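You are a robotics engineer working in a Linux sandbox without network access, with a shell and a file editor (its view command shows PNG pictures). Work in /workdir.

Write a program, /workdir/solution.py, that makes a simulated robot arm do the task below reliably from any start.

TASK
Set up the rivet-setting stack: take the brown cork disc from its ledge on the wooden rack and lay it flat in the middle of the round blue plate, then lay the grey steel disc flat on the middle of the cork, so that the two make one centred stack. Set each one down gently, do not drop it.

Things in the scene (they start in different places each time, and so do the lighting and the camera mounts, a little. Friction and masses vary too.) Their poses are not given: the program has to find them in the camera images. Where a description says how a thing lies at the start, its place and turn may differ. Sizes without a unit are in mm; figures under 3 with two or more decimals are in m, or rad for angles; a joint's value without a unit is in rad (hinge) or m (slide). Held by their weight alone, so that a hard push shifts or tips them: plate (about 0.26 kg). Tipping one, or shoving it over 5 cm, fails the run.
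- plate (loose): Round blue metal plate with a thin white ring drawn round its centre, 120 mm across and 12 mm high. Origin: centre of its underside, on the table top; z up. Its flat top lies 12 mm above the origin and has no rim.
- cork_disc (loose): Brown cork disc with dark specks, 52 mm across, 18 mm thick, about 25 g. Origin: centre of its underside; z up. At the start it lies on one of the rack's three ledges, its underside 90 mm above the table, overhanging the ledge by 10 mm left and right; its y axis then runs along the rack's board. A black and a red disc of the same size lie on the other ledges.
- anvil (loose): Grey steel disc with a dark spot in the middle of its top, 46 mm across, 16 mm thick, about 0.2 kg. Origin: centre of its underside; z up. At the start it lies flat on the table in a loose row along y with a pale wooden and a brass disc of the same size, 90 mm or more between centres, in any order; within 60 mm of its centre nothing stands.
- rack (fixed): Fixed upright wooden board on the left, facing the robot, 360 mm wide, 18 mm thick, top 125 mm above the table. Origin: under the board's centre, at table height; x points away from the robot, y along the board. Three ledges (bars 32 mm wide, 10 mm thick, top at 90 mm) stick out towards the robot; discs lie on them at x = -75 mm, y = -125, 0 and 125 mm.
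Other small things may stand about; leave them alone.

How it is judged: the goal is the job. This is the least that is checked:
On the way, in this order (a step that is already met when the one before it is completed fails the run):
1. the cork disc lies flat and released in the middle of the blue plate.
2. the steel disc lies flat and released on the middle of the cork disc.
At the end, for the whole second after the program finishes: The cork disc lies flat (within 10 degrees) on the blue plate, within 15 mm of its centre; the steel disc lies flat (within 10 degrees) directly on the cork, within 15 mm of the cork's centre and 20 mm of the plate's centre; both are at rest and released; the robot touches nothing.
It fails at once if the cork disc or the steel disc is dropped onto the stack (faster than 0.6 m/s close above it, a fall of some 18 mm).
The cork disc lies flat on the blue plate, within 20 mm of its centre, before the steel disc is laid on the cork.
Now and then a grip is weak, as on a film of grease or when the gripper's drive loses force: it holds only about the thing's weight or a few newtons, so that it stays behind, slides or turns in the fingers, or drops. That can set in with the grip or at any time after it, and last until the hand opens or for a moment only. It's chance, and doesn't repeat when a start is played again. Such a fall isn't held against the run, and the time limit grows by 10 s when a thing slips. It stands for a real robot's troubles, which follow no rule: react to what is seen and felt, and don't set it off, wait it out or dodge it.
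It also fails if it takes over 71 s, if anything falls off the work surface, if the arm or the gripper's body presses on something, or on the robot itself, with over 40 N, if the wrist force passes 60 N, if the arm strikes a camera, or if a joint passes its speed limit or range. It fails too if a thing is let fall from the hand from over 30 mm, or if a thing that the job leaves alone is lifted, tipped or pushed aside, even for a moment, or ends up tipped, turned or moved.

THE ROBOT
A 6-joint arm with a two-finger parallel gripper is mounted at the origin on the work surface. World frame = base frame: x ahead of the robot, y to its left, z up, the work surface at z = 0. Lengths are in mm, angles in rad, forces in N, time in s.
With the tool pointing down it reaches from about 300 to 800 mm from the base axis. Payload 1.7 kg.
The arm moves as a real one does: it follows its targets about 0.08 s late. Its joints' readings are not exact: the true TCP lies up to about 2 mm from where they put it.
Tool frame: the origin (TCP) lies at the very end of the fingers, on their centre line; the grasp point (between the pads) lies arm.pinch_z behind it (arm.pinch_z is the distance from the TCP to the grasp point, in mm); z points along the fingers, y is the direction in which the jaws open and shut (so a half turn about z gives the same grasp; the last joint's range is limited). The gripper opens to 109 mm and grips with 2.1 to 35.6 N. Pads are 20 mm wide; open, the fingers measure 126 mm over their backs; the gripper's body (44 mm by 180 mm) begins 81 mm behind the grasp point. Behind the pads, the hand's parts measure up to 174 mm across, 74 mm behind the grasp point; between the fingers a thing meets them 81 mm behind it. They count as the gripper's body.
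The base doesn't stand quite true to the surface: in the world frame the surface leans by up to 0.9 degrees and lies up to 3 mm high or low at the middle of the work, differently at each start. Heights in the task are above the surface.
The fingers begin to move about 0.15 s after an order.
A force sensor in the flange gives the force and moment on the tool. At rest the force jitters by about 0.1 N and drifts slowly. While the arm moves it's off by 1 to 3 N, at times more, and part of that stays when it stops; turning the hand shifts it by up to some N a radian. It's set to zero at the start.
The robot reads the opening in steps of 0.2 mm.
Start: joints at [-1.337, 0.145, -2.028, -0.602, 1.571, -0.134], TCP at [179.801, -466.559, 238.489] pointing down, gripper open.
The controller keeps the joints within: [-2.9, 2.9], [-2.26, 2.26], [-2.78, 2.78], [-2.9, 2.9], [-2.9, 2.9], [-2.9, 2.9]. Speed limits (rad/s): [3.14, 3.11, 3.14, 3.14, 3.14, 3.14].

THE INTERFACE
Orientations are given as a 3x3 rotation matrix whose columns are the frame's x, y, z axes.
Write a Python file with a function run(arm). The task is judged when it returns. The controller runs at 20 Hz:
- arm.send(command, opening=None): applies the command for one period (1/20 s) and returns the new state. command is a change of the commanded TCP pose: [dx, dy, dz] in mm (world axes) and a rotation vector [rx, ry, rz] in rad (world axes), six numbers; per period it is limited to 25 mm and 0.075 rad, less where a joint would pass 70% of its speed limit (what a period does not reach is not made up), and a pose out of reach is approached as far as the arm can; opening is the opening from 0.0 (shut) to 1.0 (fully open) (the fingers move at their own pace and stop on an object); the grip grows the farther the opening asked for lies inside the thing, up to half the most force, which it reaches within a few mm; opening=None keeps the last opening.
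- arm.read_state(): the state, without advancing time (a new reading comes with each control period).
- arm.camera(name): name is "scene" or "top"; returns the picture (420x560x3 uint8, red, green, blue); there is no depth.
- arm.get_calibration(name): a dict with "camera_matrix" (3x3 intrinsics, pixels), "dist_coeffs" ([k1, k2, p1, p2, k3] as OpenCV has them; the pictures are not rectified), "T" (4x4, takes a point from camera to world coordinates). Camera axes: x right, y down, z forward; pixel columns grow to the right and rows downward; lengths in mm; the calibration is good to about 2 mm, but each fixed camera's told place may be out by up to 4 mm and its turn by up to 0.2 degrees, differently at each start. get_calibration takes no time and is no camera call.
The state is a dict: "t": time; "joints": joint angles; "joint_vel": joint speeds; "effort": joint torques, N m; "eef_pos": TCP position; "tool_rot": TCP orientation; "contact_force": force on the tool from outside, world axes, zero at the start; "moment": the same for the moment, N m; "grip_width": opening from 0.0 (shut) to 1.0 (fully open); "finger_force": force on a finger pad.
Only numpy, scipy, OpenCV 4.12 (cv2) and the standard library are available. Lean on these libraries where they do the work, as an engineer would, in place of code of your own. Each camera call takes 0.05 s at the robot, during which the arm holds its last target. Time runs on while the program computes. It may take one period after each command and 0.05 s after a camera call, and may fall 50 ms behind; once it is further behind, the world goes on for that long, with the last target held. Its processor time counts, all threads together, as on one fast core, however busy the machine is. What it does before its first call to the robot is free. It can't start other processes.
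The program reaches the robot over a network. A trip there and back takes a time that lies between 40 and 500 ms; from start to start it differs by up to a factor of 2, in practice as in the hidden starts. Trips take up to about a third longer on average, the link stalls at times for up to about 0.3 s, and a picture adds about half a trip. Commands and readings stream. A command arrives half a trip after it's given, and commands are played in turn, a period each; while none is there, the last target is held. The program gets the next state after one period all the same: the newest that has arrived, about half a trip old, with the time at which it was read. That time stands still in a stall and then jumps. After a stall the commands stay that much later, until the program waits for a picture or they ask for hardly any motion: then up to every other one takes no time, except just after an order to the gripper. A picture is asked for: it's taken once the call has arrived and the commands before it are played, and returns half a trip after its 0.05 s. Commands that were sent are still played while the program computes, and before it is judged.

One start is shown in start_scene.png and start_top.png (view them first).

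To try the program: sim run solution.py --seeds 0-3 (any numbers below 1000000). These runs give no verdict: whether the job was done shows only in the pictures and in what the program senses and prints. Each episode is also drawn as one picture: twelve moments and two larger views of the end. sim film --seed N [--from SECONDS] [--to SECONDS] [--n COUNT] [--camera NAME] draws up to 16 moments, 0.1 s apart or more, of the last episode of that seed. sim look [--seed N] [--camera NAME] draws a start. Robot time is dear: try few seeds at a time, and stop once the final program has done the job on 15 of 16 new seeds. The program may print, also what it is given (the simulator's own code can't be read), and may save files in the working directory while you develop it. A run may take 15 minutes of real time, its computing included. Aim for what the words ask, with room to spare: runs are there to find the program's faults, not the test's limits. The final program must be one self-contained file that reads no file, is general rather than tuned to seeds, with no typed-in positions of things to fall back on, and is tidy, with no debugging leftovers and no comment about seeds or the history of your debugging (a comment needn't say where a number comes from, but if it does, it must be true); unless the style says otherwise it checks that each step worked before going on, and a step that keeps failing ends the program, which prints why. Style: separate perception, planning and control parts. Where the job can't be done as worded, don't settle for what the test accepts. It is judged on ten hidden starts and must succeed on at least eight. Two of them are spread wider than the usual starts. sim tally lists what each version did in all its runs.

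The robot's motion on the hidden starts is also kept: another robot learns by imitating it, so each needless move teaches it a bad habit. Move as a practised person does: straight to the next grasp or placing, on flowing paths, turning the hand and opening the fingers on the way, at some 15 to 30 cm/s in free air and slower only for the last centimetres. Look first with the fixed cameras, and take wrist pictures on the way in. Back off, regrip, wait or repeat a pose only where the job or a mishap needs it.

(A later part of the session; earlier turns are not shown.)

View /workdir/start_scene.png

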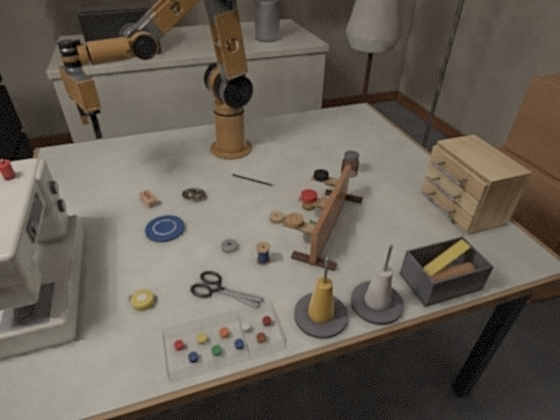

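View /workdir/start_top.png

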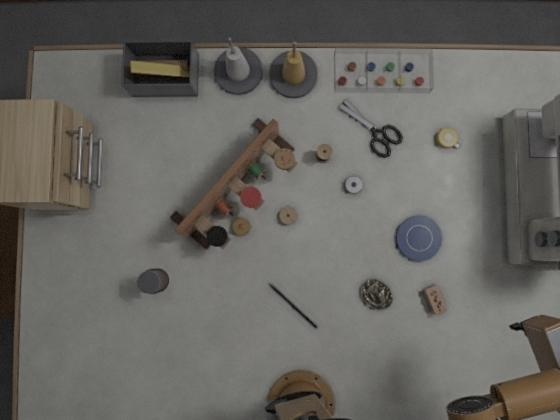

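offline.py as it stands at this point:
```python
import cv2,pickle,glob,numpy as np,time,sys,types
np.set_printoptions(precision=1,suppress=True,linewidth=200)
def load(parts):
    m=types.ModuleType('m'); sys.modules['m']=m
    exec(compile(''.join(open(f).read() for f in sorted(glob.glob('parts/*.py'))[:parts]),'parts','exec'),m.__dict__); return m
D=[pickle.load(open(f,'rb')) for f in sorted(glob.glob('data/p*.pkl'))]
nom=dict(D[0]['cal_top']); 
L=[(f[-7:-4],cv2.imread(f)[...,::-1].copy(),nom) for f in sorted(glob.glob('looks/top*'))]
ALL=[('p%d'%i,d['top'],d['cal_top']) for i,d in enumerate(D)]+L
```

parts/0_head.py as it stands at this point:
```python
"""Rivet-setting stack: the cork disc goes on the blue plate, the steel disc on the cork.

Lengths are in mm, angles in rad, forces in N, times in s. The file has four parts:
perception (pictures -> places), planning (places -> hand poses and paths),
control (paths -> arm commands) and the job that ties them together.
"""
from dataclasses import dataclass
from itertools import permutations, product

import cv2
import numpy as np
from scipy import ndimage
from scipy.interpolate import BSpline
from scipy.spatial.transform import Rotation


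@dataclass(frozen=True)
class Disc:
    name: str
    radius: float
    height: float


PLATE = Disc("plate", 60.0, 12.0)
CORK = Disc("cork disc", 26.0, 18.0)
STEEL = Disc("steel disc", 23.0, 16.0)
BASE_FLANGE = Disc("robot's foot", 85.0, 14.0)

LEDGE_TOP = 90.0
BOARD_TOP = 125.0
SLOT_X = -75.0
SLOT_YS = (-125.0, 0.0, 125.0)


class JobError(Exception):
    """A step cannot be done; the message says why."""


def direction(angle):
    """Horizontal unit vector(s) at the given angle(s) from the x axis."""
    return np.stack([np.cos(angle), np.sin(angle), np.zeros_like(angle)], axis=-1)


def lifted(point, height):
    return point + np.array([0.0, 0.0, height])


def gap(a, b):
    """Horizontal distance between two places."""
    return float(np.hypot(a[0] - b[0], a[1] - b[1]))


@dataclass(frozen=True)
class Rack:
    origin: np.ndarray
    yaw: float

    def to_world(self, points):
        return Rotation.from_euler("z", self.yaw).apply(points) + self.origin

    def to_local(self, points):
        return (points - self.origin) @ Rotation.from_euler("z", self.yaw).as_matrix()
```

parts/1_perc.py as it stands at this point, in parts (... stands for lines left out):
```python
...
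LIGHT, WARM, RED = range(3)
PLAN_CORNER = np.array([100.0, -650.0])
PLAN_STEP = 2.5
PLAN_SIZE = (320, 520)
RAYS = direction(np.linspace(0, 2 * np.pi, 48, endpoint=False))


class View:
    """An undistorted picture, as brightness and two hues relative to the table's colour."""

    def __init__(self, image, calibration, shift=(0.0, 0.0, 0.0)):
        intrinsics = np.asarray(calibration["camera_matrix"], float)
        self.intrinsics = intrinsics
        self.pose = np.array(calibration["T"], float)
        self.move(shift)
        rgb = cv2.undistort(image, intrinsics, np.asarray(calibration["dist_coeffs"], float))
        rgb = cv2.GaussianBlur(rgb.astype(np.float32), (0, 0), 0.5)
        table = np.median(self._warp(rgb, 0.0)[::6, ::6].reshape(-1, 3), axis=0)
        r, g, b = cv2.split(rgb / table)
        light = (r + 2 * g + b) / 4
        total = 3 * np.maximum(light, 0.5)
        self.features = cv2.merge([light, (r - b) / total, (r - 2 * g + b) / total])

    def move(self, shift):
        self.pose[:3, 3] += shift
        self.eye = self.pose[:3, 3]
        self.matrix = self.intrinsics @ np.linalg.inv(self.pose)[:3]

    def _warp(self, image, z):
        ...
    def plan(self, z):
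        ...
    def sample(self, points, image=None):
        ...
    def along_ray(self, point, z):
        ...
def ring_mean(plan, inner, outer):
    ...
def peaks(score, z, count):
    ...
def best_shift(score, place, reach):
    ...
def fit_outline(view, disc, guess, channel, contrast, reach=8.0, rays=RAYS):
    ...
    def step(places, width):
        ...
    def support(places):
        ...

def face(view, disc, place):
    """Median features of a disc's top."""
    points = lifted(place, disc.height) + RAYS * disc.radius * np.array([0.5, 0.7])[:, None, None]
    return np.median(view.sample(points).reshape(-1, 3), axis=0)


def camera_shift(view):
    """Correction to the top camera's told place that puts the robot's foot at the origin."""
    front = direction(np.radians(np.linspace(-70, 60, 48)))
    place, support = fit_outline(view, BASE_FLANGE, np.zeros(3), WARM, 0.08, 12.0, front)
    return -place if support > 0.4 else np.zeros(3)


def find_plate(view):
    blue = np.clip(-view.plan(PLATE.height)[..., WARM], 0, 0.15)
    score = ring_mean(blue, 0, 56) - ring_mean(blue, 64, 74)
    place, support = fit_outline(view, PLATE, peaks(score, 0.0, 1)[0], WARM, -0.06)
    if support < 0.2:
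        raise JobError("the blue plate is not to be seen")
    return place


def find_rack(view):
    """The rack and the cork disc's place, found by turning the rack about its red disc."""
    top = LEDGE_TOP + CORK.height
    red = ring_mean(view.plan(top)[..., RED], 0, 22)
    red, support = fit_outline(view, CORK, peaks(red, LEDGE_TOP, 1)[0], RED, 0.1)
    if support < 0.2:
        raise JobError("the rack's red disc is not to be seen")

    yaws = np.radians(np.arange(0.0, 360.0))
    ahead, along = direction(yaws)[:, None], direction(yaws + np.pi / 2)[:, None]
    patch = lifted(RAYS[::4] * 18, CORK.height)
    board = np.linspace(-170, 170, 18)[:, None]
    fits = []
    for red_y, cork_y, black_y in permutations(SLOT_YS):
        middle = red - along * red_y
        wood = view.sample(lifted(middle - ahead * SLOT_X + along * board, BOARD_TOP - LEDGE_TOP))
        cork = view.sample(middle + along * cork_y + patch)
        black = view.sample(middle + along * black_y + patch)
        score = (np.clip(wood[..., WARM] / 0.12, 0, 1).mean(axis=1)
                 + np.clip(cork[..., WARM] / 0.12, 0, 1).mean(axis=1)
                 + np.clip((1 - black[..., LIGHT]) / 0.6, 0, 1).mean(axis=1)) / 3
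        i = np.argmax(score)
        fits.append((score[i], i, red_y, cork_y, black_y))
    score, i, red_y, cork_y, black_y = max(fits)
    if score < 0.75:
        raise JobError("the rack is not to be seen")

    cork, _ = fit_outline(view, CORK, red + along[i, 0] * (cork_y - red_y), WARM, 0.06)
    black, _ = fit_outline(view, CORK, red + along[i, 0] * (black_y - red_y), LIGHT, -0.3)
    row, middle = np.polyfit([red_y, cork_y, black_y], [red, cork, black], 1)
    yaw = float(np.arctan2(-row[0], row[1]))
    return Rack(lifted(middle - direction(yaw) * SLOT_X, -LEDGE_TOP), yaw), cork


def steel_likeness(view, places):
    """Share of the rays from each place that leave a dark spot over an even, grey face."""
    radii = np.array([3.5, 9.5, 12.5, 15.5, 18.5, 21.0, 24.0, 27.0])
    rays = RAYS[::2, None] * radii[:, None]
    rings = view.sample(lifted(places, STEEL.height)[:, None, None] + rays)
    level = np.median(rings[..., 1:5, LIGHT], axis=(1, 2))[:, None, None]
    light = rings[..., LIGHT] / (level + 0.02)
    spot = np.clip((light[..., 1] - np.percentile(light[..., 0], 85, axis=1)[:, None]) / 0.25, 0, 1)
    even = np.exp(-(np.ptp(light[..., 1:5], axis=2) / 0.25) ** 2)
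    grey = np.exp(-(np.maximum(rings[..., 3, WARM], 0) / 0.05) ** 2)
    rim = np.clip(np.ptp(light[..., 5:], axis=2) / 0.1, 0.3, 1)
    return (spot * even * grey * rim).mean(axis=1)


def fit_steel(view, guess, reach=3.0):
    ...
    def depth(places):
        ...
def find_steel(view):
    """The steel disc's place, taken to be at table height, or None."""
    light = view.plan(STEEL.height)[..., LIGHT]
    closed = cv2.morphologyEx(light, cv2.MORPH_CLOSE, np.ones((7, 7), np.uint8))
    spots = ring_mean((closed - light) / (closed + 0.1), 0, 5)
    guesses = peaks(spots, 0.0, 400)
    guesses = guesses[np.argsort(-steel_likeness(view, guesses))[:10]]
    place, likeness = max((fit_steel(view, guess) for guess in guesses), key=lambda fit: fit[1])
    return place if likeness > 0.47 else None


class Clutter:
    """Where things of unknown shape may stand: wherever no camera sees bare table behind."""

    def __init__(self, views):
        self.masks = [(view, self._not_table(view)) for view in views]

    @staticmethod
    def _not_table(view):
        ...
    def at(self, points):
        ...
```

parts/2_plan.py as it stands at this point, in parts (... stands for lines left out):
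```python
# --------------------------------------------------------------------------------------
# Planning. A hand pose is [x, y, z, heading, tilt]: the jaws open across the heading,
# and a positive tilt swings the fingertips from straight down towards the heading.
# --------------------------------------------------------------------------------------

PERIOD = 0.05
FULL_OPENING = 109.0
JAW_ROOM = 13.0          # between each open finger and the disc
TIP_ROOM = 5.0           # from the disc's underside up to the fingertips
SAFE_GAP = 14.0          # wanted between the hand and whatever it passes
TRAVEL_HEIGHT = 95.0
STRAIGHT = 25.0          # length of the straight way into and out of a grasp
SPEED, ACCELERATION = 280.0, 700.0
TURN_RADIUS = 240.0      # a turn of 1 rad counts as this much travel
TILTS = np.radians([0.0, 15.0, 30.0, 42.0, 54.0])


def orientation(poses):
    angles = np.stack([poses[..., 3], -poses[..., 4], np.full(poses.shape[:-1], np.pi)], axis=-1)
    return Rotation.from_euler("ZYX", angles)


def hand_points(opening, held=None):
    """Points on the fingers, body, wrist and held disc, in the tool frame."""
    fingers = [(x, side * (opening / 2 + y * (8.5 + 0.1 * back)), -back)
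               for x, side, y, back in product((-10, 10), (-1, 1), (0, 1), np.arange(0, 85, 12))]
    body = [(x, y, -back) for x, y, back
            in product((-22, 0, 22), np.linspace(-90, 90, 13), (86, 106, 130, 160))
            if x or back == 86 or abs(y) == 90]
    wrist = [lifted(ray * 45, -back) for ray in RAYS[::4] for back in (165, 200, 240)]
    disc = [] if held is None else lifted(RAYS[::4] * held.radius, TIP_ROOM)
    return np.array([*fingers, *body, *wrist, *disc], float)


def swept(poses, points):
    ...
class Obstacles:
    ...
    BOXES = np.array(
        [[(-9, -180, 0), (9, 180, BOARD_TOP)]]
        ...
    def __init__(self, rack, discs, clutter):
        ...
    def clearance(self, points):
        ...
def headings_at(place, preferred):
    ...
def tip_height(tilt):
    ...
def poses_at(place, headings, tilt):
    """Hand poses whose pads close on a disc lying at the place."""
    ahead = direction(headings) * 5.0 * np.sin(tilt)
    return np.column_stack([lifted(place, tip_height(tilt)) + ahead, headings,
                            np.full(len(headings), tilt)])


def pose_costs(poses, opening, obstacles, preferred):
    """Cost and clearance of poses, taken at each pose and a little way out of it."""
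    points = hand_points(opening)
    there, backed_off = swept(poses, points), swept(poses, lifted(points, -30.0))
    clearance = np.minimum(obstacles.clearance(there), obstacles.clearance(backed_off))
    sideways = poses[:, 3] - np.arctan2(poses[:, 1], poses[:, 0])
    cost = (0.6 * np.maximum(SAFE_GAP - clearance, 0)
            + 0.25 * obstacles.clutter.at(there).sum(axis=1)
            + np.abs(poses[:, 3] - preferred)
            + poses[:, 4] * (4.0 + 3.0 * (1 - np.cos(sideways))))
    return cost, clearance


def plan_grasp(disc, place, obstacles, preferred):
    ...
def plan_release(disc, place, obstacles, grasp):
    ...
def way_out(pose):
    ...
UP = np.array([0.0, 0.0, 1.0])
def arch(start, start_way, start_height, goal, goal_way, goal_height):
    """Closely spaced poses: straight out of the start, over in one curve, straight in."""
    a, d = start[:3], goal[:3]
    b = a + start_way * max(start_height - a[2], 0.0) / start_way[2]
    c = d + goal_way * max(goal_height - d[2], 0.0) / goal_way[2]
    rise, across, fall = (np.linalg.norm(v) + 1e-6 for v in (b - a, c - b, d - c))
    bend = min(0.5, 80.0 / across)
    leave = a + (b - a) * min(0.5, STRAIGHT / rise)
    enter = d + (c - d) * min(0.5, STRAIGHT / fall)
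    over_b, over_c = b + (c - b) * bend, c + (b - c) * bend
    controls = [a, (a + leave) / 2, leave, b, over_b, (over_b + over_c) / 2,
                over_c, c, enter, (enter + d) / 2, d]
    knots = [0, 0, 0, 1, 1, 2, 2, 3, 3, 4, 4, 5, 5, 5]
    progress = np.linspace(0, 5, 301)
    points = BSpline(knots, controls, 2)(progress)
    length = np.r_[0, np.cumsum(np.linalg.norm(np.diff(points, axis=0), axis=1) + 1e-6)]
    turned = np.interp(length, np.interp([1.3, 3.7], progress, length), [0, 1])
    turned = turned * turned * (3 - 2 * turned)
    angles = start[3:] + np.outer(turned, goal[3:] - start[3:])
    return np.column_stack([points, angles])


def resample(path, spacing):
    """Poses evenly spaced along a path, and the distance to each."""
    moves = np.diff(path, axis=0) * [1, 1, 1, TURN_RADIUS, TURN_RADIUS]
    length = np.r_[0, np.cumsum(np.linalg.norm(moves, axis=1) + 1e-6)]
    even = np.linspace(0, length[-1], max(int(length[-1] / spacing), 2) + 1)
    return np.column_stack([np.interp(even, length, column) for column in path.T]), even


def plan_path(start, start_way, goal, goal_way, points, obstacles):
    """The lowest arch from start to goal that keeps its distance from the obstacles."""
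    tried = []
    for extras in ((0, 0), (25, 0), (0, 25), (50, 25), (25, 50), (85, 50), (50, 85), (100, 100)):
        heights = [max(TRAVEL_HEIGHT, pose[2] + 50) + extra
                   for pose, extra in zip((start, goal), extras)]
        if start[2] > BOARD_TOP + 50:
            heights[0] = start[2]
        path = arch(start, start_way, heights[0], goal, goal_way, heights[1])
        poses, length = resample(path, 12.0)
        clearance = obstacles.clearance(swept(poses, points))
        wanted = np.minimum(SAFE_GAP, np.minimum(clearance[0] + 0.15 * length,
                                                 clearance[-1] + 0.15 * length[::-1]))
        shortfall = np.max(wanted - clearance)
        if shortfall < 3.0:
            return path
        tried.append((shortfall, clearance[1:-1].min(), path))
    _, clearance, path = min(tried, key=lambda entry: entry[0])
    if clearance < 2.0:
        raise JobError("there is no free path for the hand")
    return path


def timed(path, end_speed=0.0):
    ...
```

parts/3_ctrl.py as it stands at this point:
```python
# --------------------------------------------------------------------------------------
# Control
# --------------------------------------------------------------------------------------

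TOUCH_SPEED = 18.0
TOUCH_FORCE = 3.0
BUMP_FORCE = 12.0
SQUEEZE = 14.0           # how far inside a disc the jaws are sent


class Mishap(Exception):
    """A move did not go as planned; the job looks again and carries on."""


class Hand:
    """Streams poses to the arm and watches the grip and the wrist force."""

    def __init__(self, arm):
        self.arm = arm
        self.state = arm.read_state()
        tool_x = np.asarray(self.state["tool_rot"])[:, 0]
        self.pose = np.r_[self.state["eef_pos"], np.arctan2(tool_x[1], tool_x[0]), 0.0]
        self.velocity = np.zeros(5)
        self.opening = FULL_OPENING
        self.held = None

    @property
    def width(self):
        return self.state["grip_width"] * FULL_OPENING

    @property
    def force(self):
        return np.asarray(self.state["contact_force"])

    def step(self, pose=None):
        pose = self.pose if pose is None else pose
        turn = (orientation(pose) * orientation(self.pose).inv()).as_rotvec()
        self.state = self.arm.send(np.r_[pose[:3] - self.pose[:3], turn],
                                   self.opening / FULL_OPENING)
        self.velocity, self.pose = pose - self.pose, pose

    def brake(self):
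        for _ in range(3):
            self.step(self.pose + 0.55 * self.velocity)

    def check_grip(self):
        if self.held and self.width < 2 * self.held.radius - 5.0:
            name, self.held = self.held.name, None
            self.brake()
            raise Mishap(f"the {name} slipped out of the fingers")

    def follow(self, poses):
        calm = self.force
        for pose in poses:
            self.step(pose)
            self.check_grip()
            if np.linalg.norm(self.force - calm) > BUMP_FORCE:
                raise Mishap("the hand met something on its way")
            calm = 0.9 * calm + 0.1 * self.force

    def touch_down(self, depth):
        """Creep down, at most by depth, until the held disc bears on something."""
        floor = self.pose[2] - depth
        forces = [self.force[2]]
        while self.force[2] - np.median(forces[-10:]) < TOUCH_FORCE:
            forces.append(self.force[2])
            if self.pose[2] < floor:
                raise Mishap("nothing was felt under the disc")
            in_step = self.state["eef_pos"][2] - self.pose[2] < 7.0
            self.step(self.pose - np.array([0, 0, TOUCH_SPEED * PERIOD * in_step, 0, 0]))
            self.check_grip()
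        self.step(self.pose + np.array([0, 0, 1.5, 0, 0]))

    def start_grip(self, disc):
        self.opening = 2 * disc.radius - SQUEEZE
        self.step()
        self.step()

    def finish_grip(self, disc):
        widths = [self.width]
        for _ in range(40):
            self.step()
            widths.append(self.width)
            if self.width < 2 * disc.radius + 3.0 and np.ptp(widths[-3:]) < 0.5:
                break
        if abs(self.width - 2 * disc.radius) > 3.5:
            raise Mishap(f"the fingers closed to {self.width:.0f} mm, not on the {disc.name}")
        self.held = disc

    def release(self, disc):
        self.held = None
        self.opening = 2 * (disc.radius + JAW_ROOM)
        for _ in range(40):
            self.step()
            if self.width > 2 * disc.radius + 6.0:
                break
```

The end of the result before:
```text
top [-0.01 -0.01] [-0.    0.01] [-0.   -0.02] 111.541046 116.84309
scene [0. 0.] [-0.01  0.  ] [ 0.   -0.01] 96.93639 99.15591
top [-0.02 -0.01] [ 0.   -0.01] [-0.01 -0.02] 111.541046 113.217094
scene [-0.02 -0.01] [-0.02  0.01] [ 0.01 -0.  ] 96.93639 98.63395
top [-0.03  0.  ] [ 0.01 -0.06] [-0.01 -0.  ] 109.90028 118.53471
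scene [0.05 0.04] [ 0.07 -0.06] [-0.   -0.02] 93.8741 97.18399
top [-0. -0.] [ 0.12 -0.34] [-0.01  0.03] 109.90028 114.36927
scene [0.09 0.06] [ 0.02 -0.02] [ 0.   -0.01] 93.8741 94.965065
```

```bash
cd /workdir; python3 - <<'E'
s=open('parts/0_head.py').read()
s=s.replace("from dataclasses","from collections import deque\nfrom dataclasses").replace("from scipy import ndimage\n","")
s=s.replace('''SLOT_YS = (-125.0, 0.0, 125.0)
''','''SLOT_YS = (-125.0, 0.0, 125.0)
UP = np.array([0.0, 0.0, 1.0])
''').replace("    return point + np.array([0.0, 0.0, height])","    return point + UP * height")
s=s.replace('''    def to_local(self''','''    def slots(self):
        return self.to_world([(SLOT_X, y, LEDGE_TOP) for y in SLOT_YS])

    def to_local(self''')
open('parts/0_head.py','w').write(s)

s=open('parts/1_perc.py').read()
a=s.index('def face(');b=s.index('def camera_shift')
s=s[:a]+s[b:]
s=s.replace('''        intrinsics = np.asarray(calibration["camera_matrix"], float)
        self.intrinsics = intrinsics
''','''        self.intrinsics = np.asarray(calibration["camera_matrix"], float)
''').replace('''        rgb = cv2.undistort(image, intrinsics, np.asarray(calibration["dist_coeffs"], float))
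''','''        rgb = cv2.undistort(image, self.intrinsics, np.asarray(calibration["dist_coeffs"], float))
''').replace("calibration, shift=(0.0, 0.0, 0.0)):","calibration, shift=0.0):")
s=s.replace('''        self.pose[:3, 3] += shift
''','''        """Correct the camera's place."""
        self.pose[:3, 3] += shift
''')
s=s.replace('''def camera_shift(view):
    """Correction to the top camera's told place that puts the robot's foot at the origin."""
    front = direction(np.radians(np.linspace(-70, 60, 48)))
    place, support = fit_outline(view, BASE_FLANGE, np.zeros(3), WARM, 0.08, 12.0, front)
    return -place if support > 0.4 else np.zeros(3)

''','''def shift_by_foot(view):
    """Correction to a camera's told place that puts the robot's foot at the origin."""
    front = direction(np.radians(np.linspace(-70, 60, 48)))
    place, support = fit_outline(view, BASE_FLANGE, np.zeros(3), WARM, 0.08, 12.0, front)
    return -place if support > 0.3 else np.zeros(3)


def fit_plate(view, guess, reach=8.0):
    return fit_outline(view, PLATE, guess, WARM, -0.06, reach)

''')
s=s.replace("fit_outline(view, PLATE, peaks(score, 0.0, 1)[0], WARM, -0.06)","fit_plate(view, peaks(score, 0.0, 1)[0])")
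s=s.replace('''def steel_likeness''','''def fit_cork(view, guess, reach):
    return fit_outline(view, CORK, guess, WARM, 0.06, reach)


def find_loose_cork(view, first_view):
    """Where cork has turned up since the first view: (place at table height, support)."""
    warm = view.plan(CORK.height)[..., WARM]
    fresh = np.clip((warm - first_view.plan(CORK.height)[..., WARM]) / 0.07, 0, 1)
    tan = np.exp(-((warm - 0.13) / 0.08) ** 2)
    score = ring_mean(fresh * tan, 0, 22) - ring_mean(fresh, 32, 42)
    best = (None, 0.0)
    for guess in peaks(score, 0.0, 4):
        place, support = fit_cork(view, guess, 10.0)
        face = lifted(place, CORK.height) + RAYS * 17.0
        now, before = view.sample(face)[:, WARM], first_view.sample(face)[:, WARM]
        if np.mean((now > 0.06) & (now > before + 0.04)) > 0.5 and support > best[1]:
            best = (place, support)
    return best


def steel_likeness''')
s=s.replace("cork, _ = fit_outline(view, CORK, red + along[i, 0] * (cork_y - red_y), WARM, 0.06)","cork, _ = fit_cork(view, red + along[i, 0] * (cork_y - red_y), 8.0)")
s=s.replace('''    guesses = peaks(spots, 0.0, 400)
''','''    guesses = peaks(spots, 0.0, 400)
    guesses = guesses[np.hypot(guesses[:, 0], guesses[:, 1]) < REACH[1]]
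''')
s=s.replace('''class Clutter:''','''def settle(view, disc, place, supports):
    """Give a disc seen as if on the table its true height, on or against one of the supports."""
    for below, centre in supports:
        top = centre[2] + below.height
        above = lifted(view.along_ray(lifted(place, disc.height), top + disc.height), -disc.height)
        if gap(above, centre) < below.radius - 2.0:
            return above
        if gap(above, centre) < below.radius + disc.radius - 4.0:
            return lifted(above, -0.6 * below.height)
    return place


class Clutter:''')
open('parts/1_perc.py','w').write(s)
s=open('parts/0_head.py').read()
s=s.replace("UP = np","REACH = (290.0, 810.0)\nUP = np")
open('parts/0_head.py','w').write(s)

s=open('parts/2_plan.py').read()
s=s.replace('''JAW_ROOM = 13.0          # between each open finger and the disc
TIP_ROOM = 5.0 ''','''OPENING = 76.0           # of the jaws when they go round a disc
TIP_ROOM = 4.0 ''')
s=s.replace("TILTS = np.radians([0.0, 15.0, 30.0, 42.0, 54.0])","""INNER_RADIUS = 380.0     # paths bow round the base at this distance
TILTS = np.radians([0.0, 12.0, 22.0, 30.0, 36.0, 42.0, 48.0])
TOOL_LENGTH, WRIST_LINK, SIDE_OFFSET = 233.0, 202.0, 67.0""")
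s=s.replace('''def hand_points(opening, held=None):
    """Points on the fingers, body, wrist and held disc, in the tool frame."""
    fingers = [(x, side * (opening / 2 + y * (8.5 + 0.1 * back)), -back)''','''def way_out(poses):
    """Unit vector(s) from the fingertips towards the wrist."""
    return -orientation(poses).as_matrix()[..., 2]


def fourth_joint(poses):
    """Centre of the joint at the wrist link's rear end, which sinks as the hand tilts outwards."""
    axis = way_out(poses)
    wrist = poses[:, :3] + TOOL_LENGTH * axis
    radius = np.maximum(np.hypot(wrist[:, 0], wrist[:, 1]), SIDE_OFFSET)
    ahead = direction(np.arctan2(wrist[:, 1], wrist[:, 0]) - np.arcsin(SIDE_OFFSET / radius))
    pitch = np.arctan2(-np.sum(axis * ahead, axis=1), axis[:, 2])[:, None]
    return wrist - WRIST_LINK * (ahead * np.cos(pitch) + UP * np.sin(pitch))


def hand_points(held=None):
    """Points on the fingers, body, wrist and held disc, in the tool frame."""
    half_opening = OPENING / 2 if held is None else held.radius
    fingers = [(x, side * (half_opening + y * np.interp(back, (20, 50), (8.5, 17.0))), -back)''')
s=s.replace("wrist = [lifted(ray * 45, -back) for ray in RAYS[::4] for back in (165, 200, 240)]","wrist = [lifted(ray * 30, -back) for ray in RAYS[::6] for back in (190, 230)]")
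s=s.replace("(86, 106, 130, 160))","(86, 104, 124, 146, 170))")
a=s.index('def pose_costs');b=s.index('def arch(')
s=s[:a]+'''def rate_poses(poses, obstacles, preferred):
    """Cost and clearance of open-handed poses; the cost is infinite for impossible ones."""
    points = hand_points()
    there, backed_off = swept(poses, points), swept(poses, lifted(points, -30.0))
    clearance = np.minimum(obstacles.clearance(there), obstacles.clearance(backed_off))
    crowding = obstacles.clutter.at(there).sum(axis=1)
    joint = fourth_joint(poses)
    cost = (0.6 * np.maximum(SAFE_GAP - clearance, 0)
            + 0.25 * np.maximum(crowding - crowding.min() - 5.0, 0)
            + 0.05 * np.maximum(130.0 - joint[:, 2], 0)
            + np.abs(poses[:, 3] - preferred) + 4.0 * poses[:, 4])
    at_base = (np.hypot(joint[:, 0], joint[:, 1]) < 150.0) & (joint[:, 2] < 220.0)
    return np.where((clearance < 3.0) | (joint[:, 2] < 75.0) | at_base, np.inf, cost), clearance


def plan_grasp(disc, place, obstacles, preferred):
    """The grasp with room round the hand that needs the least turning and tilting."""
    if not REACH[0] < np.hypot(place[0], place[1]) < REACH[1]:
        raise JobError(f"the {disc.name} lies out of reach")
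    if place[2] >= LEDGE_TOP:
        return poses_at(place, np.array([obstacles.rack.yaw]), 0.0)[0]
    best, least = None, np.inf
    for tilt in TILTS:
        poses = poses_at(place, headings_at(place, preferred), tilt)
        cost, clearance = rate_poses(poses, obstacles, preferred)
        i = np.argmin(cost)
        if cost[i] < least:
            best, least = poses[i], cost[i]
            if clearance[i] >= SAFE_GAP:
                break
    if best is None:
        raise JobError(f"there is no room for the hand at the {disc.name}")
    return best


def plan_release(disc, place, obstacles, grasp):
    """The pose that lays the held disc flat at the place: same tilt, least turning."""
    poses = poses_at(place, headings_at(place, grasp[3]), grasp[4])
    cost, _ = rate_poses(poses, obstacles, grasp[3])
    if np.isinf(cost.min()):
        raise JobError(f"there is no room for the hand to set the {disc.name} down")
    return poses[np.argmin(cost)]


def bow_round_base(points, b, c):
    """Push the part of a path that runs from b to c outwards where it nears the base."""
    line = (c - b)[:2]
    share = np.clip((points[:, :2] - b[:2]) @ line / (line @ line + 1e-6), 0, 1)
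    bulge = 4 * share * (1 - share)
    radius = np.hypot(points[:, 0], points[:, 1])
    lack = min(INNER_RADIUS, np.hypot(*b[:2]), np.hypot(*c[:2])) - radius
    inner = np.argmin(radius)
    outwards = np.r_[points[inner, :2] / radius[inner], 0.0]
    return points + np.outer(bulge, outwards) * max(np.max(lack / np.maximum(bulge, 0.3)), 0.0)


'''+s[b:]
s=s.replace("points = BSpline(knots, controls, 2)(progress)","points = bow_round_base(BSpline(knots, controls, 2)(progress), b, c)")
s=s.replace('''def plan_path(start, start_way, goal, goal_way, points, obstacles):
    """The lowest arch from start to goal that keeps its distance from the obstacles."""
    tried = []''','''def plan_path(start, start_way, goal, goal_way, held, obstacles):
    """The lowest arch from start to goal that keeps its distance from the obstacles."""
    points = hand_points(held)
    tried = []''')
s=s.replace('''        heights = [max(TRAVEL_HEIGHT, pose[2] + 50) + extra
                   for pose, extra in zip((start, goal), extras)]
        if start[2] > BOARD_TOP + 50:
            heights[0] = start[2]
''','''        heights = [np.clip(pose[2] + 50, TRAVEL_HEIGHT, BOARD_TOP + 25) + extra
                   for pose, extra in zip((start, goal), extras)]
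''')
s=s.replace('''        shortfall = np.max(wanted - clearance)
''','''        joint = fourth_joint(poses)[:, 2]
        shortfall = max(np.max(wanted - clearance), min(joint[0], joint[-1], 130.0) - joint.min())
''')
open('parts/2_plan.py','w').write(s)
E
cat > parts/3_ctrl.py <<'E'
# --------------------------------------------------------------------------------------
# Control
# --------------------------------------------------------------------------------------

TOUCH_SPEED = (12.0, 30.0)   # at the height where contact is expected, and well above it
TOUCH_FORCE = 2.0
LANDING_FORCE = 6.0
BUMP_FORCE = 14.0
SQUEEZE = 14.0               # how far inside a disc the jaws are sent


class Mishap(Exception):
    """A step did not go as planned; the job looks again and carries on."""


class Slip(Mishap):
    """The held disc left the fingers when the TCP was at `where`."""

    def __init__(self, disc, where):
        super().__init__(f"the {disc.name} slipped out of the fingers")
        self.where = where


class Hand:
    """Streams poses to the arm and watches the grip and the wrist force."""

    def __init__(self, arm):
        self.arm = arm
        self.state = arm.read_state()
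        tool_x = np.asarray(self.state["tool_rot"])[:, 0]
        self.pose = np.r_[self.state["eef_pos"], np.arctan2(tool_x[1], tool_x[0]), 0.0]
        self.velocity = np.zeros(5)
        self.forces = deque([self.state["contact_force"]], maxlen=21)
        self.opening = OPENING
        self.held = None

    @property
    def width(self):
        return self.state["grip_width"] * FULL_OPENING

    @property
    def push(self):
        """Force on the tool, less the sensor's recent level."""
        return self.state["contact_force"] - np.median(self.forces, axis=0)

    def step(self, pose):
        turn = (orientation(pose) * orientation(self.pose).inv()).as_rotvec()
        self.state = self.arm.send(np.r_[pose[:3] - self.pose[:3], turn],
                                   self.opening / FULL_OPENING)
        self.velocity, self.pose = pose - self.pose, pose
        self.forces.append(self.state["contact_force"])

    def rise(self, height):
        self.step(self.pose + np.r_[UP * height, 0.0, 0.0])

    def check_grip(self):
        if self.held and self.width < 2 * self.held.radius - 5.0:
            slip = Slip(self.held, np.array(self.state["eef_pos"]))
            self.held, self.opening = None, OPENING
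            for _ in range(3):
                self.step(self.pose + 0.55 * self.velocity)
            raise slip

    def follow(self, poses, close_on=None):
        """Play the poses; stops early if the last, downward stretch meets a support.

        With close_on, the jaws are ordered shut so that they start to move on arrival.
        """
        for i, pose in enumerate(poses):
            if close_on and i >= len(poses) - 2:
                self.opening = 2 * close_on.radius - SQUEEZE
            self.step(pose)
            self.check_grip()
            landing = gap(pose, poses[-1]) < 2.0 and self.velocity[2] < 0
            if self.held and landing and self.push[2] > LANDING_FORCE:
                return
            if np.linalg.norm(self.push) > BUMP_FORCE:
                for earlier in poses[max(i - 6, 0):i][::-1]:
                    self.step(earlier)
                raise Mishap("the hand met something on its way")

    def grip(self, disc):
        """Wait for the jaws to stop on the disc, easing off if the fingertips bear down."""
        widths, eased = [self.width], 0.0
        for _ in range(40):
            ease = 0.7 if self.push[2] > LANDING_FORCE and eased < 3.0 else 0.0
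            eased += ease
            self.rise(ease)
            widths.append(self.width)
            if self.width < 2 * disc.radius + 3.0 and np.ptp(widths[-3:]) < 0.5:
                break
        if abs(self.width - 2 * disc.radius) > 3.5:
            raise Mishap(f"the jaws closed to {self.width:.0f} mm, not on the {disc.name}")
        self.held = disc

    def touch_down(self, expected):
        """Creep down until the held disc bears on something, then take the load off it."""
        felt = 0
        while felt < 2:
            height = self.pose[2] - expected
            if height < -35.0:
                raise JobError(f"nothing was felt under the {self.held.name}")
            keeping_up = self.state["eef_pos"][2] - self.pose[2] < 9.0
            speed = np.interp(height, (2.0, 12.0), TOUCH_SPEED) if keeping_up and not felt else 0.0
            self.rise(-speed * PERIOD)
            self.check_grip()
            felt = felt + 1 if self.push[2] > TOUCH_FORCE else 0
        self.rise(np.clip(self.state["eef_pos"][2] - self.pose[2] - 1.0, 0.0, 8.0))

    def release(self):
        """Open the jaws and wait until they are clear of what was between them."""
        clear = min(self.width + 6.0, OPENING - 2.0)
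        self.held, self.opening = None, OPENING
        for _ in range(40):
            if self.width > clear:
                break
            self.rise(0.0)


E
cat > parts/4_job.py <<'E'
# --------------------------------------------------------------------------------------
# The job
# --------------------------------------------------------------------------------------

CENTRED = 9.0            # a disc farther than this from the middle is laid again
TRIES = 6


class Job:
    def __init__(self, arm):
        self.arm = arm
        self.hand = Hand(arm)
        self.home = self.hand.pose
        self.shifts = {"top": 0.0, "scene": 0.0}
        top, scene = self.look("top"), self.look("scene")

        self.shifts["top"] = shift_by_foot(top)
        top.move(self.shifts["top"])
        self.first_top = top
        self.plate = find_plate(top)
        self.rack, self.cork_slot = find_rack(top)
        self.steel_spot = find_steel(top)
        if self.steel_spot is None:
            raise JobError("the steel disc is not to be seen")
        self.places = {CORK: self.cork_slot, STEEL: self.steel_spot}

        self.shifts["scene"] = self.plate - fit_plate(scene, self.plate, 22.0)[0]
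        scene.move(self.shifts["scene"])
        self.clutter = Clutter([top, scene])

        self.aim = np.zeros(3)       # learnt offset from a seen place to where the arm must go
        self.unchecked_jaws = None   # jaw direction of a cork placing that is yet to be checked
        self.in_doubt = CORK         # the disc last handled

    def look(self, camera):
        return View(self.arm.camera(camera), self.arm.get_calibration(camera), self.shifts[camera])

    def obstacles(self, above, but=None):
        """The rack and all known discs that reach above a height."""
        discs = [(CORK, slot) for slot in self.rack.slots() if gap(slot, self.cork_slot) > 50.0]
        discs += [(PLATE, self.plate), *(item for item in self.places.items() if item[0] != but)]
        discs = [(disc, place) for disc, place in discs if place[2] + disc.height > above + 2.0]
        return Obstacles(self.rack, discs, self.clutter)

    def cork_centred(self):
        return gap(self.places[CORK], self.plate) < CENTRED

    def steel_centred(self):
        return gap(self.places[STEEL], self.places[CORK]) < CENTRED

    # Moves

    def pick(self, disc):
        """Go round the disc and close on it; the closing time serves to check the cork."""
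        hand, place = self.hand, self.places[disc]
        obstacles = self.obstacles(place[2], but=disc)
        grasp = plan_grasp(disc, place + self.aim, obstacles, hand.pose[3])
        path = plan_path(hand.pose, UP if hand.pose[2] > 60.0 else self.exit, grasp,
                         way_out(grasp), None, obstacles)
        self.in_doubt, self.exit = disc, way_out(grasp)
        hand.follow(timed(path), close_on=disc)
        if self.unchecked_jaws is not None:
            self.check_cork()
        hand.grip(disc)

    def put(self, disc, place):
        hand = self.hand
        obstacles = self.obstacles(place[2], but=disc)
        release = plan_release(disc, place + self.aim, obstacles, hand.pose)
        doubt = 5.0 + 0.016 * gap(hand.pose, release)   # in height, as the table may lean
        hover = release + np.r_[UP * doubt, 0.0, 0.0]
        path = plan_path(hand.pose, self.exit, hover, UP, disc, obstacles)
        hand.follow(timed(path, TOUCH_SPEED[1]))
        hand.touch_down(release[2])
        hand.release()
        self.places[disc], self.exit = place, UP

    def transfer(self, disc, target):
        """Lay the disc at target(); if it stays behind on lifting, take it again at once."""
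        for last in (False, True):
            if not self.hand.held:
                self.pick(disc)
            start = self.hand.pose[:3]
            try:
                return self.put(disc, target())
            except Slip as slip:
                if last or np.linalg.norm(slip.where - start) > 50.0:
                    raise
                print(f"{slip}; taking it again")

    def withdraw(self, distance):
        out = np.r_[self.exit * distance, 0.0, 0.0]
        self.hand.follow(timed(np.array([self.hand.pose, self.hand.pose + out])))

    # Checks

    def see_cork_on_plate(self, view):
        """Update the cork's place if the view shows it clearly near the plate's middle."""
        plate, plate_support = fit_plate(view, self.plate)
        cork, cork_support = fit_cork(view, lifted(plate, PLATE.height), 20.0)
        if plate_support < 0.35 or cork_support < 0.42:
            return False
        self.places[CORK] = self.plate + cork - plate
        return True

    def check_cork(self):
        jaws, self.unchecked_jaws = self.unchecked_jaws, None
        seen = any(self.see_cork_on_plate(self.look(camera)) for camera in ("top", "scene"))
        if seen:
            # The jaws centre a disc, so a miss along them is an error of aim.
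            self.aim -= jaws * np.clip((self.places[CORK] - self.plate) @ jaws, -10.0, 10.0)
        if not (seen and self.cork_centred()):
            self.in_doubt = CORK
            raise Mishap("the cork disc is not seen in the middle of the plate")

    def check_steel(self):
        scene = self.look("scene")
        plate, _ = fit_plate(scene, self.plate)
        on_cork = lifted(self.places[CORK] + plate - self.plate, CORK.height)
        steel, likeness = fit_steel(scene, on_cork, 12.0)
        if likeness < 0.3 or gap(steel, on_cork) > CENTRED:
            raise Mishap("the steel disc is not seen on the middle of the cork")
        print(f"stack done: cork {gap(self.places[CORK], self.plate):.1f} mm off the plate's "
              f"centre, steel {gap(steel, on_cork):.1f} mm off the cork's")

    # Recovery

    def search(self, top):
        """The places of those of the two discs that the view from above shows."""
        found = {}
        loose, support = find_loose_cork(top, self.first_top)
        on_ledge, ledge_support = fit_cork(top, self.cork_slot, 12.0)
        if support > 0.3:
            found[CORK] = settle(top, CORK, loose, [(PLATE, self.plate)])
        elif ledge_support > 0.3:
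            found[CORK] = on_ledge
        steel = find_steel(top)
        if steel is not None:
            if CORK not in found and gap(steel, self.plate) < PLATE.radius:
                under, support = fit_cork(top, lifted(self.plate, PLATE.height), 25.0)
                if support > 0.15:
                    found[CORK] = under
            supports = [(PLATE, self.plate)]
            if CORK in found and found[CORK][2] < LEDGE_TOP:
                supports.insert(0, (CORK, found[CORK]))
            found[STEEL] = settle(top, STEEL, steel, supports)
        return found

    def recover(self):
        """Clear the view, no farther than is needed, and find the discs again."""
        hand = self.hand
        if hand.held:
            return self.withdraw(60.0)
        hand.release()
        self.unchecked_jaws = None
        share = 300.0 / max(gap(hand.pose, self.home), 1.0)
        part_way = hand.pose + share * (self.home - hand.pose)
        part_way[:2] *= max(1.0, INNER_RADIUS / np.hypot(*part_way[:2]))
        part_way[2], part_way[4] = self.home[2], 0.0
        near_stack = self.in_doubt is CORK and self.places[CORK][2] == PLATE.height
        for lookout in ([] if share > 0.7 or near_stack else [part_way]) + [self.home]:
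            obstacles = self.obstacles(hand.pose[2])
            hand.follow(timed(plan_path(hand.pose, self.exit, lookout, UP, None, obstacles)))
            self.exit = UP
            top = self.look("top")
            plate, support = fit_plate(top, self.plate, 30.0)
            if support > 0.5:
                self.plate = plate
            found = self.search(top)
            self.places.update(found)
            undisturbed = gap(self.places[CORK], self.places[STEEL]) > 120.0
            if len(found) == 2 or (self.in_doubt in found and undisturbed):
                return None
        missing = " and the ".join(disc.name for disc in self.places if disc not in found)
        raise JobError(f"the {missing} cannot be found lying flat")

    # Sequence

    def stack(self):
        if not self.cork_centred():
            steel = self.places[STEEL]
            if min(gap(steel, self.plate), gap(steel, self.places[CORK])) < 72.0 and steel[2] > 0:
                self.transfer(STEEL, lambda: self.steel_spot)
            self.transfer(CORK, lambda: lifted(self.plate, PLATE.height))
            self.unchecked_jaws = direction(self.hand.pose[3] + np.pi / 2)
        if not self.steel_centred():
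            self.transfer(STEEL, lambda: lifted(self.places[CORK], CORK.height))
            self.withdraw(75.0)
            self.check_steel()

    def do(self):
        for _ in range(TRIES - 1):
            try:
                return self.stack()
            except Mishap as mishap:
                print(f"{mishap}; trying again")
                self.recover()
        return self.stack()


def run(arm):
    try:
        Job(arm).do()
    except (JobError, Mishap) as error:
        print(f"giving up: {error}")
E
python3 - <<'E'
s=open('/workdir/parts/4_job.py').read()
s=s.replace('''        path = plan_path(hand.pose, UP if hand.pose[2] > 60.0 else self.exit, grasp,
                         way_out(grasp), None, obstacles)''','''        path = plan_path(hand.pose, self.exit, grasp, way_out(grasp), None, obstacles)''')
s=s.replace('''the disc last handled
''','''the disc last handled
        self.exit = UP               # the free way out of where the hand is
''')
open('/workdir/parts/4_job.py','w').write(s)
E
cat > t7.py <<'E'
from offline import *
m=load(5)
class NoC:
    def at(s,p): return np.zeros(p.shape[:-1])
home=np.array([179.7,-466.1,237.7,-1.203,0])
for k,(n,im,cal) in enumerate(ALL):
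    v=m.View(im,cal);J=m.Job.__new__(m.Job);J.plate=m.find_plate(v);J.rack,J.cork_slot=m.find_rack(v);s=m.find_steel(v);J.places={m.CORK:J.cork_slot,m.STEEL:s}
    if k<8:
        sc=m.View(D[k]['scene'],D[k]['cal_scene']);f=m.fit_plate(sc,J.plate,22.);sc.move(J.plate-f[0]);J.clutter=m.Clutter([v,sc])
    else: J.clutter=NoC()
    pose=home;out=[];T=0;tm=0
    try:
      for disc,tg in((m.CORK,m.lifted(J.plate,12)),(m.STEEL,m.lifted(J.plate,30))):
        t=time.process_time()
        ob=J.obstacles(J.places[disc][2],disc);g=m.plan_grasp(disc,J.places[disc],ob,pose[3]);p1=m.timed(m.plan_path(pose,m.UP,g,m.way_out(g),None,ob));tm=max(tm,time.process_time()-t)
        c1=ob.clearance(m.swept(p1,m.hand_points()));t=time.process_time()
        ob=J.obstacles(tg[2],disc);r=m.plan_release(disc,tg,ob,g);p2=m.timed(m.plan_path(g,m.way_out(g),r+[0,0,10,0,0],m.UP,disc,ob),30);tm=max(tm,time.process_time()-t)
        c2=ob.clearance(m.swept(p2,m.hand_points(disc)))
        P=np.vstack([p1,p2]);T+=len(P)/20
        out.append('g %4.0f/%2.0f r %4.0f cl %3.0f %3.0f zmax %3.0f %3.0f rmin %3.0f J %3.0f w %.3f'%(*np.degrees(g[3:]),np.degrees(r[3]),c1.min(),c2[8:].min(),p1[:,2].max(),p2[:,2].max(),np.hypot(P[:,0],P[:,1]).min(),m.fourth_joint(P)[:,2].min(),np.abs(np.diff(P[:,3:],axis=0)).max()))
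        pose=r;J.places[disc]=tg
    except m.JobError as e: out.append(str(e))
    print(n,J.rack.to_local(s)[:2].round(),' | '.join(out),'T%.1f cpu %.2f'%(T,tm))
E
python3 t7.py
```

```text
p0 [-202. -130.] g   59/ 0 r   59 cl  22  36 zmax 238 136 rmin 396 J 259 w 0.042 | g   59/ 0 r   59 cl   5  80 zmax  95  95 rmin 523 J 237 w 0.000 T10.2 cpu 0.01
p1 [-184.  -40.] g   46/ 0 r   22 cl  22  35 zmax 238 136 rmin 427 J 259 w 0.043 | g   22/ 0 r   22 cl   5  46 zmax  95  95 rmin 451 J 237 w 0.000 T10.2 cpu 0.00
p2 [-144.   -8.] g   39/ 0 r   39 cl  22  36 zmax 238 139 rmin 380 J 259 w 0.039 | g   39/ 0 r   39 cl   5  26 zmax  95  95 rmin 440 J 237 w 0.000 T13.1 cpu 0.01
p3 [-286. -114.] g   23/ 0 r   23 cl  20  22 zmax 238 139 rmin 380 J 259 w 0.032 | g   23/ 0 r   23 cl   5 157 zmax  95  95 rmin 427 J 237 w 0.000 T12.7 cpu 0.01
p4 [-228. -112.] g   44/ 0 r   32 cl  22  36 zmax 238 138 rmin 393 J 259 w 0.042 | g   32/ 0 r    8 cl   5  95 zmax  95  95 rmin 505 J 237 w 0.027 T10.7 cpu 0.01
p5 [-135. -219.] g   23/ 0 r   23 cl  22  36 zmax 238 138 rmin 385 J 259 w 0.036 | g   35/ 0 r   35 cl   5  48 zmax  95  95 rmin 523 J 237 w 0.011 T11.3 cpu 0.01
p6 [-346. -199.] g   41/ 0 r   41 cl  22  36 zmax 238 139 rmin 395 J 259 w 0.037 | g   41/ 0 r   41 cl   5 223 zmax  95  95 rmin 542 J 237 w 0.000 T11.2 cpu 0.01
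p7 [-267. -137.] g   39/ 0 r   39 cl  21  35 zmax 238 136 rmin 421 J 259 w 0.039 | g   51/ 0 r   39 cl   5 142 zmax  95  95 rmin 421 J 237 w 0.027 T9.2 cpu 0.00
100 [-496. -163.] g   50/ 0 r   50 cl  22  36 zmax 238 139 rmin 380 J 259 w 0.038 | g   50/ 0 r   50 cl   5 369 zmax  95  95 rmin 505 J 237 w 0.000 T11.6 cpu 0.00
101 [-100. -222.] g   18/ 0 r   18 cl  20  20 zmax 238 161 rmin 380 J 259 w 0.032 | g   54/ 0 r   54 cl   5  41 zmax  95  95 rmin 525 J 237 w 0.038 T11.2 cpu 0.01
102 [-273.  -76.] g   45/ 0 r   45 cl  22  36 zmax 238 138 rmin 380 J 259 w 0.037 | g   45/ 0 r   45 cl   5 151 zmax  95  95 rmin 453 J 237 w 0.000 T11.1 cpu 0.00
103 [-245.  -72.] g   47/ 0 r   47 cl  20  36 zmax 238 138 rmin 380 J 259 w 0.037 | g   47/ 0 r   47 cl   5 126 zmax  95  95 rmin 455 J 237 w 0.000 T11.2 cpu 0.00
104 [-234.  -52.] g   70/ 0 r   70 cl  20  36 zmax 238 138 rmin 403 J 259 w 0.042 | g   70/ 0 r   70 cl   5 116 zmax  95  95 rmin 502 J 237 w 0.000 T12.5 cpu 0.00
105 [-477. -270.] g   56/ 0 r   56 cl  20  36 zmax 238 139 rmin 415 J 259 w 0.039 | g   56/ 0 r   56 cl   5 354 zmax  95  95 rmin 589 J 237 w 0.000 T10.6 cpu 0.00
106 [-400. -203.] g   40/ 0 r   40 cl  22  36 zmax 238 138 rmin 402 J 259 w 0.038 | g   40/ 0 r   40 cl   5 275 zmax  95  95 rmin 514 J 237 w 0.000 T10.3 cpu 0.01
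107 [-268.    3.] g   49/ 0 r   49 cl  22  36 zmax 238 137 rmin 444 J 259 w 0.039 | g   49/ 0 r   49 cl   5 142 zmax  95  95 rmin 495 J 237 w 0.000 T10.9 cpu 0.00
108 [-143.  103.] g   48/ 0 r   48 cl  22  31 zmax 238 136 rmin 403 J 259 w 0.043 | g   48/ 0 r   48 cl   5  24 zmax  95  95 rmin 437 J 237 w 0.000 T11.0 cpu 0.02
109 [-225. -123.] g   42/ 0 r   42 cl  20  36 zmax 238 139 rmin 380 J 259 w 0.037 | g   42/ 0 r   42 cl   5 101 zmax  95  95 rmin 584 J 237 w 0.000 T12.1 cpu 0.00
110 [-336. -132.] g   44/ 0 r   44 cl  21  36 zmax 238 140 rmin 380 J 259 w 0.036 | g   44/ 0 r   44 cl   5 209 zmax  95  95 rmin 451 J 237 w 0.000 T12.8 cpu 0.00
111 [-158.   79.] g   49/ 0 r   49 cl  22  36 zmax 238 138 rmin 401 J 259 w 0.040 | g   49/ 0 r   49 cl   5  42 zmax  95  95 rmin 496 J 237 w 0.000 T12.0 cpu 0.00
112 [-365. -192.] g   56/ 0 r   56 cl  20  36 zmax 238 139 rmin 380 J 259 w 0.039 | g   56/ 0 r   56 cl   5 241 zmax  95  95 rmin 535 J 237 w 0.000 T11.0 cpu 0.00
113 [-247. -249.] g   22/ 0 r   22 cl  22  23 zmax 238 138 rmin 380 J 259 w 0.036 | g   22/ 0 r   22 cl   5 128 zmax  95  95 rmin 423 J 237 w 0.000 T10.5 cpu 0.00
114 [-287.  -50.] g   58/ 0 r   58 cl  18  36 zmax 238 139 rmin 427 J 259 w 0.041 | g   58/ 0 r   58 cl   5 165 zmax  95  95 rmin 485 J 237 w 0.000 T12.7 cpu 0.00
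115 [-212. -172.] g   35/ 0 r   35 cl  20  35 zmax 238 134 rmin 416 J 259 w 0.042 | g   47/ 0 r   47 cl   5  91 zmax  95  95 rmin 459 J 237 w 0.029 T8.4 cpu 0.00
116 [-178. -125.] g   37/ 0 r   37 cl  19  24 zmax 238 139 rmin 380 J 259 w 0.035 | g   37/ 0 r   37 cl   5  55 zmax  95  95 rmin 494 J 237 w 0.000 T12.8 cpu 0.00
117 [-364.  -77.] g   55/ 0 r   55 cl  21  37 zmax 238 139 rmin 380 J 259 w 0.039 | g   55/ 0 r   55 cl   5 240 zmax  95  95 rmin 412 J 237 w 0.000 T12.6 cpu 0.00
118 [-233.  -25.] g   51/ 0 r   51 cl  22  36 zmax 238 138 rmin 380 J 259 w 0.040 | g   51/ 0 r   51 cl   5 110 zmax  95  95 rmin 534 J 237 w 0.000 T11.1 cpu 0.00
119 [-261. -149.] g   27/ 0 r   27 cl  20  36 zmax 238 138 rmin 434 J 259 w 0.037 | g   27/ 0 r   27 cl   5 135 zmax  95  95 rmin 493 J 237 w 0.000 T11.3 cpu 0.00
120 [-277. -160.] g   34/ 0 r   34 cl  21  36 zmax 238 137 rmin 427 J 259 w 0.038 | g   34/ 0 r   34 cl   5 152 zmax  95  95 rmin 485 J 237 w 0.000 T9.9 cpu 0.00
121 [-67. -68.] g   54/ 0 r   54 cl  22  36 zmax 238 139 rmin 380 J 259 w 0.042 | there is no room for the hand at the steel disc T7.1 cpu 0.00
122 [-276. -107.] g   37/ 0 r   37 cl  22  36 zmax 238 138 rmin 439 J 259 w 0.037 | g   37/ 0 r   37 cl   5 150 zmax  95  95 rmin 521 J 237 w 0.000 T11.6 cpu 0.00
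123 [-210.  -59.] g   30/ 0 r   30 cl  21  19 zmax 238 138 rmin 380 J 259 w 0.035 | g   30/ 0 r   30 cl   5  89 zmax  95  95 rmin 462 J 237 w 0.000 T10.9 cpu 0.00
124 [-408. -108.] g   69/ 0 r   69 cl  21  36 zmax 238 138 rmin 415 J 259 w 0.042 | g   69/ 0 r   69 cl   5 281 zmax  95  95 rmin 519 J 237 w 0.000 T11.1 cpu 0.00
125 [-157.  -17.] g   50/ 0 r   50 cl  20  36 zmax 238 137 rmin 417 J 259 w 0.042 | g   50/ 0 r   50 cl   5  37 zmax  95  95 rmin 460 J 237 w 0.000 T11.8 cpu 0.00
126 [-175.  -32.] g   62/ 0 r   62 cl  22  36 zmax 238 137 rmin 392 J 259 w 0.044 | g   62/ 0 r   62 cl   5  58 zmax  95  95 rmin 457 J 237 w 0.000 T10.8 cpu 0.00
127 [-296. -171.] g   53/ 0 r   53 cl  22  36 zmax 238 139 rmin 391 J 259 w 0.042 | g   53/ 0 r   53 cl   5 173 zmax  95  95 rmin 569 J 237 w 0.000 T11.6 cpu 0.00
128 [-425.   -7.] g   83/ 0 r   83 cl  21  37 zmax 238 140 rmin 380 J 259 w 0.043 | g   83/ 0 r   83 cl   5 299 zmax  95  95 rmin 500 J 237 w 0.000 T13.2 cpu 0.00
129 [-345. -301.] g   27/ 0 r   27 cl  22  28 zmax 238 140 rmin 380 J 259 w 0.033 | g   27/ 0 r   27 cl   5 232 zmax  95  95 rmin 431 J 237 w 0.000 T12.1 cpu 0.00
130 [-347. -113.] g   42/ 0 r   42 cl  22  36 zmax 238 139 rmin 380 J 259 w 0.036 | g   42/ 0 r   42 cl   5 220 zmax  95  95 rmin 473 J 237 w 0.000 T10.9 cpu 0.00
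131 [-190. -202.] g   35/ 0 r   35 cl  21  20 zmax 238 139 rmin 380 J 259 w 0.034 | g   35/ 0 r   35 cl   5  73 zmax  95  95 rmin 538 J 237 w 0.000 T11.2 cpu 0.00
132 [-218.   17.] g   62/ 0 r   62 cl  22  36 zmax 238 138 rmin 380 J 259 w 0.042 | g   62/ 0 r   62 cl   5  95 zmax  95  95 rmin 449 J 237 w 0.000 T11.8 cpu 0.01
133 [-256.  -66.] g   49/ 0 r   49 cl  21  37 zmax 238 139 rmin 380 J 259 w 0.039 | g   49/ 0 r   49 cl   5 137 zmax  95  95 rmin 515 J 237 w 0.000 T12.4 cpu 0.01
134 [-120. -185.] g   39/ 0 r   39 cl  21  23 zmax 238 139 rmin 380 J 259 w 0.036 | g   75/ 0 r   75 cl   5  29 zmax  95  95 rmin 544 J 237 w 0.031 T12.2 cpu 0.02
135 [-202. -250.] g   22/ 0 r   22 cl  21  34 zmax 238 139 rmin 380 J 259 w 0.032 | g   22/ 0 r   22 cl   5  90 zmax  95  95 rmin 418 J 237 w 0.000 T11.1 cpu 0.00
136 [-248.    8.] g   38/ 0 r   38 cl  18  36 zmax 238 138 rmin 441 J 259 w 0.037 | g   38/ 0 r   38 cl   5 123 zmax  95  95 rmin 479 J 237 w 0.000 T11.6 cpu 0.01
137 [-98. -72.] g   46/ 0 r   46 cl  22  36 zmax 238 138 rmin 394 J 259 w 0.040 | g   46/30 r   46 cl   5  17 zmax  95  97 rmin 526 J 125 w 0.022 T12.1 cpu 0.02
138 [-237.   64.] g   37/ 0 r   37 cl  22  36 zmax 238 138 rmin 432 J 259 w 0.037 | g   37/ 0 r   37 cl   5 118 zmax  95  95 rmin 477 J 237 w 0.000 T12.9 cpu 0.00
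139 [-302. -188.] g   37/ 0 r   37 cl  22  34 zmax 238 139 rmin 380 J 259 w 0.036 | g   37/ 0 r   37 cl   5 180 zmax  95  95 rmin 557 J 237 w 0.000 T10.9 cpu 0.00
140 [-156.  -77.] g   56/ 0 r   56 cl  19  36 zmax 238 138 rmin 380 J 259 w 0.042 | g   56/ 0 r   56 cl   5  40 zmax  95  95 rmin 482 J 237 w 0.000 T11.8 cpu 0.00
141 [-232. -140.] g   40/ 0 r   40 cl  21  36 zmax 238 137 rmin 431 J 259 w 0.040 | g   40/ 0 r   40 cl   5 108 zmax  95  95 rmin 489 J 237 w 0.000 T10.1 cpu 0.00
142 [-207. -217.] g   34/ 0 r   34 cl  19  36 zmax 238 137 rmin 434 J 259 w 0.038 | g   34/ 0 r   34 cl   5  92 zmax  95  95 rmin 513 J 237 w 0.000 T10.0 cpu 0.00
143 [-230.   19.] g   17/ 0 r   17 cl  19  28 zmax 238 139 rmin 380 J 259 w 0.029 | g   17/ 0 r   17 cl   5 104 zmax  95  95 rmin 406 J 237 w 0.000 T13.4 cpu 0.00
144 [-385.  -29.] g   71/ 0 r   71 cl  20  36 zmax 238 139 rmin 380 J 259 w 0.043 | g   71/ 0 r   71 cl   5 258 zmax  95  95 rmin 424 J 237 w 0.000 T11.2 cpu 0.01
145 [-159. -141.] g   21/ 0 r   21 cl  22  36 zmax 238 138 rmin 380 J 259 w 0.036 | g   21/ 0 r   21 cl   5  40 zmax  95  95 rmin 458 J 237 w 0.000 T10.7 cpu 0.00
146 [-247.   21.] g   45/ 0 r   45 cl  18  36 zmax 238 139 rmin 380 J 259 w 0.038 | g   45/ 0 r   45 cl   5 122 zmax  95  95 rmin 469 J 237 w 0.000 T11.9 cpu 0.00
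147 [-148.   71.] g   46/ 0 r   46 cl  22  36 zmax 238 136 rmin 441 J 259 w 0.039 | g   46/ 0 r   46 cl   5  31 zmax  95  95 rmin 529 J 237 w 0.000 T11.4 cpu 0.00
```

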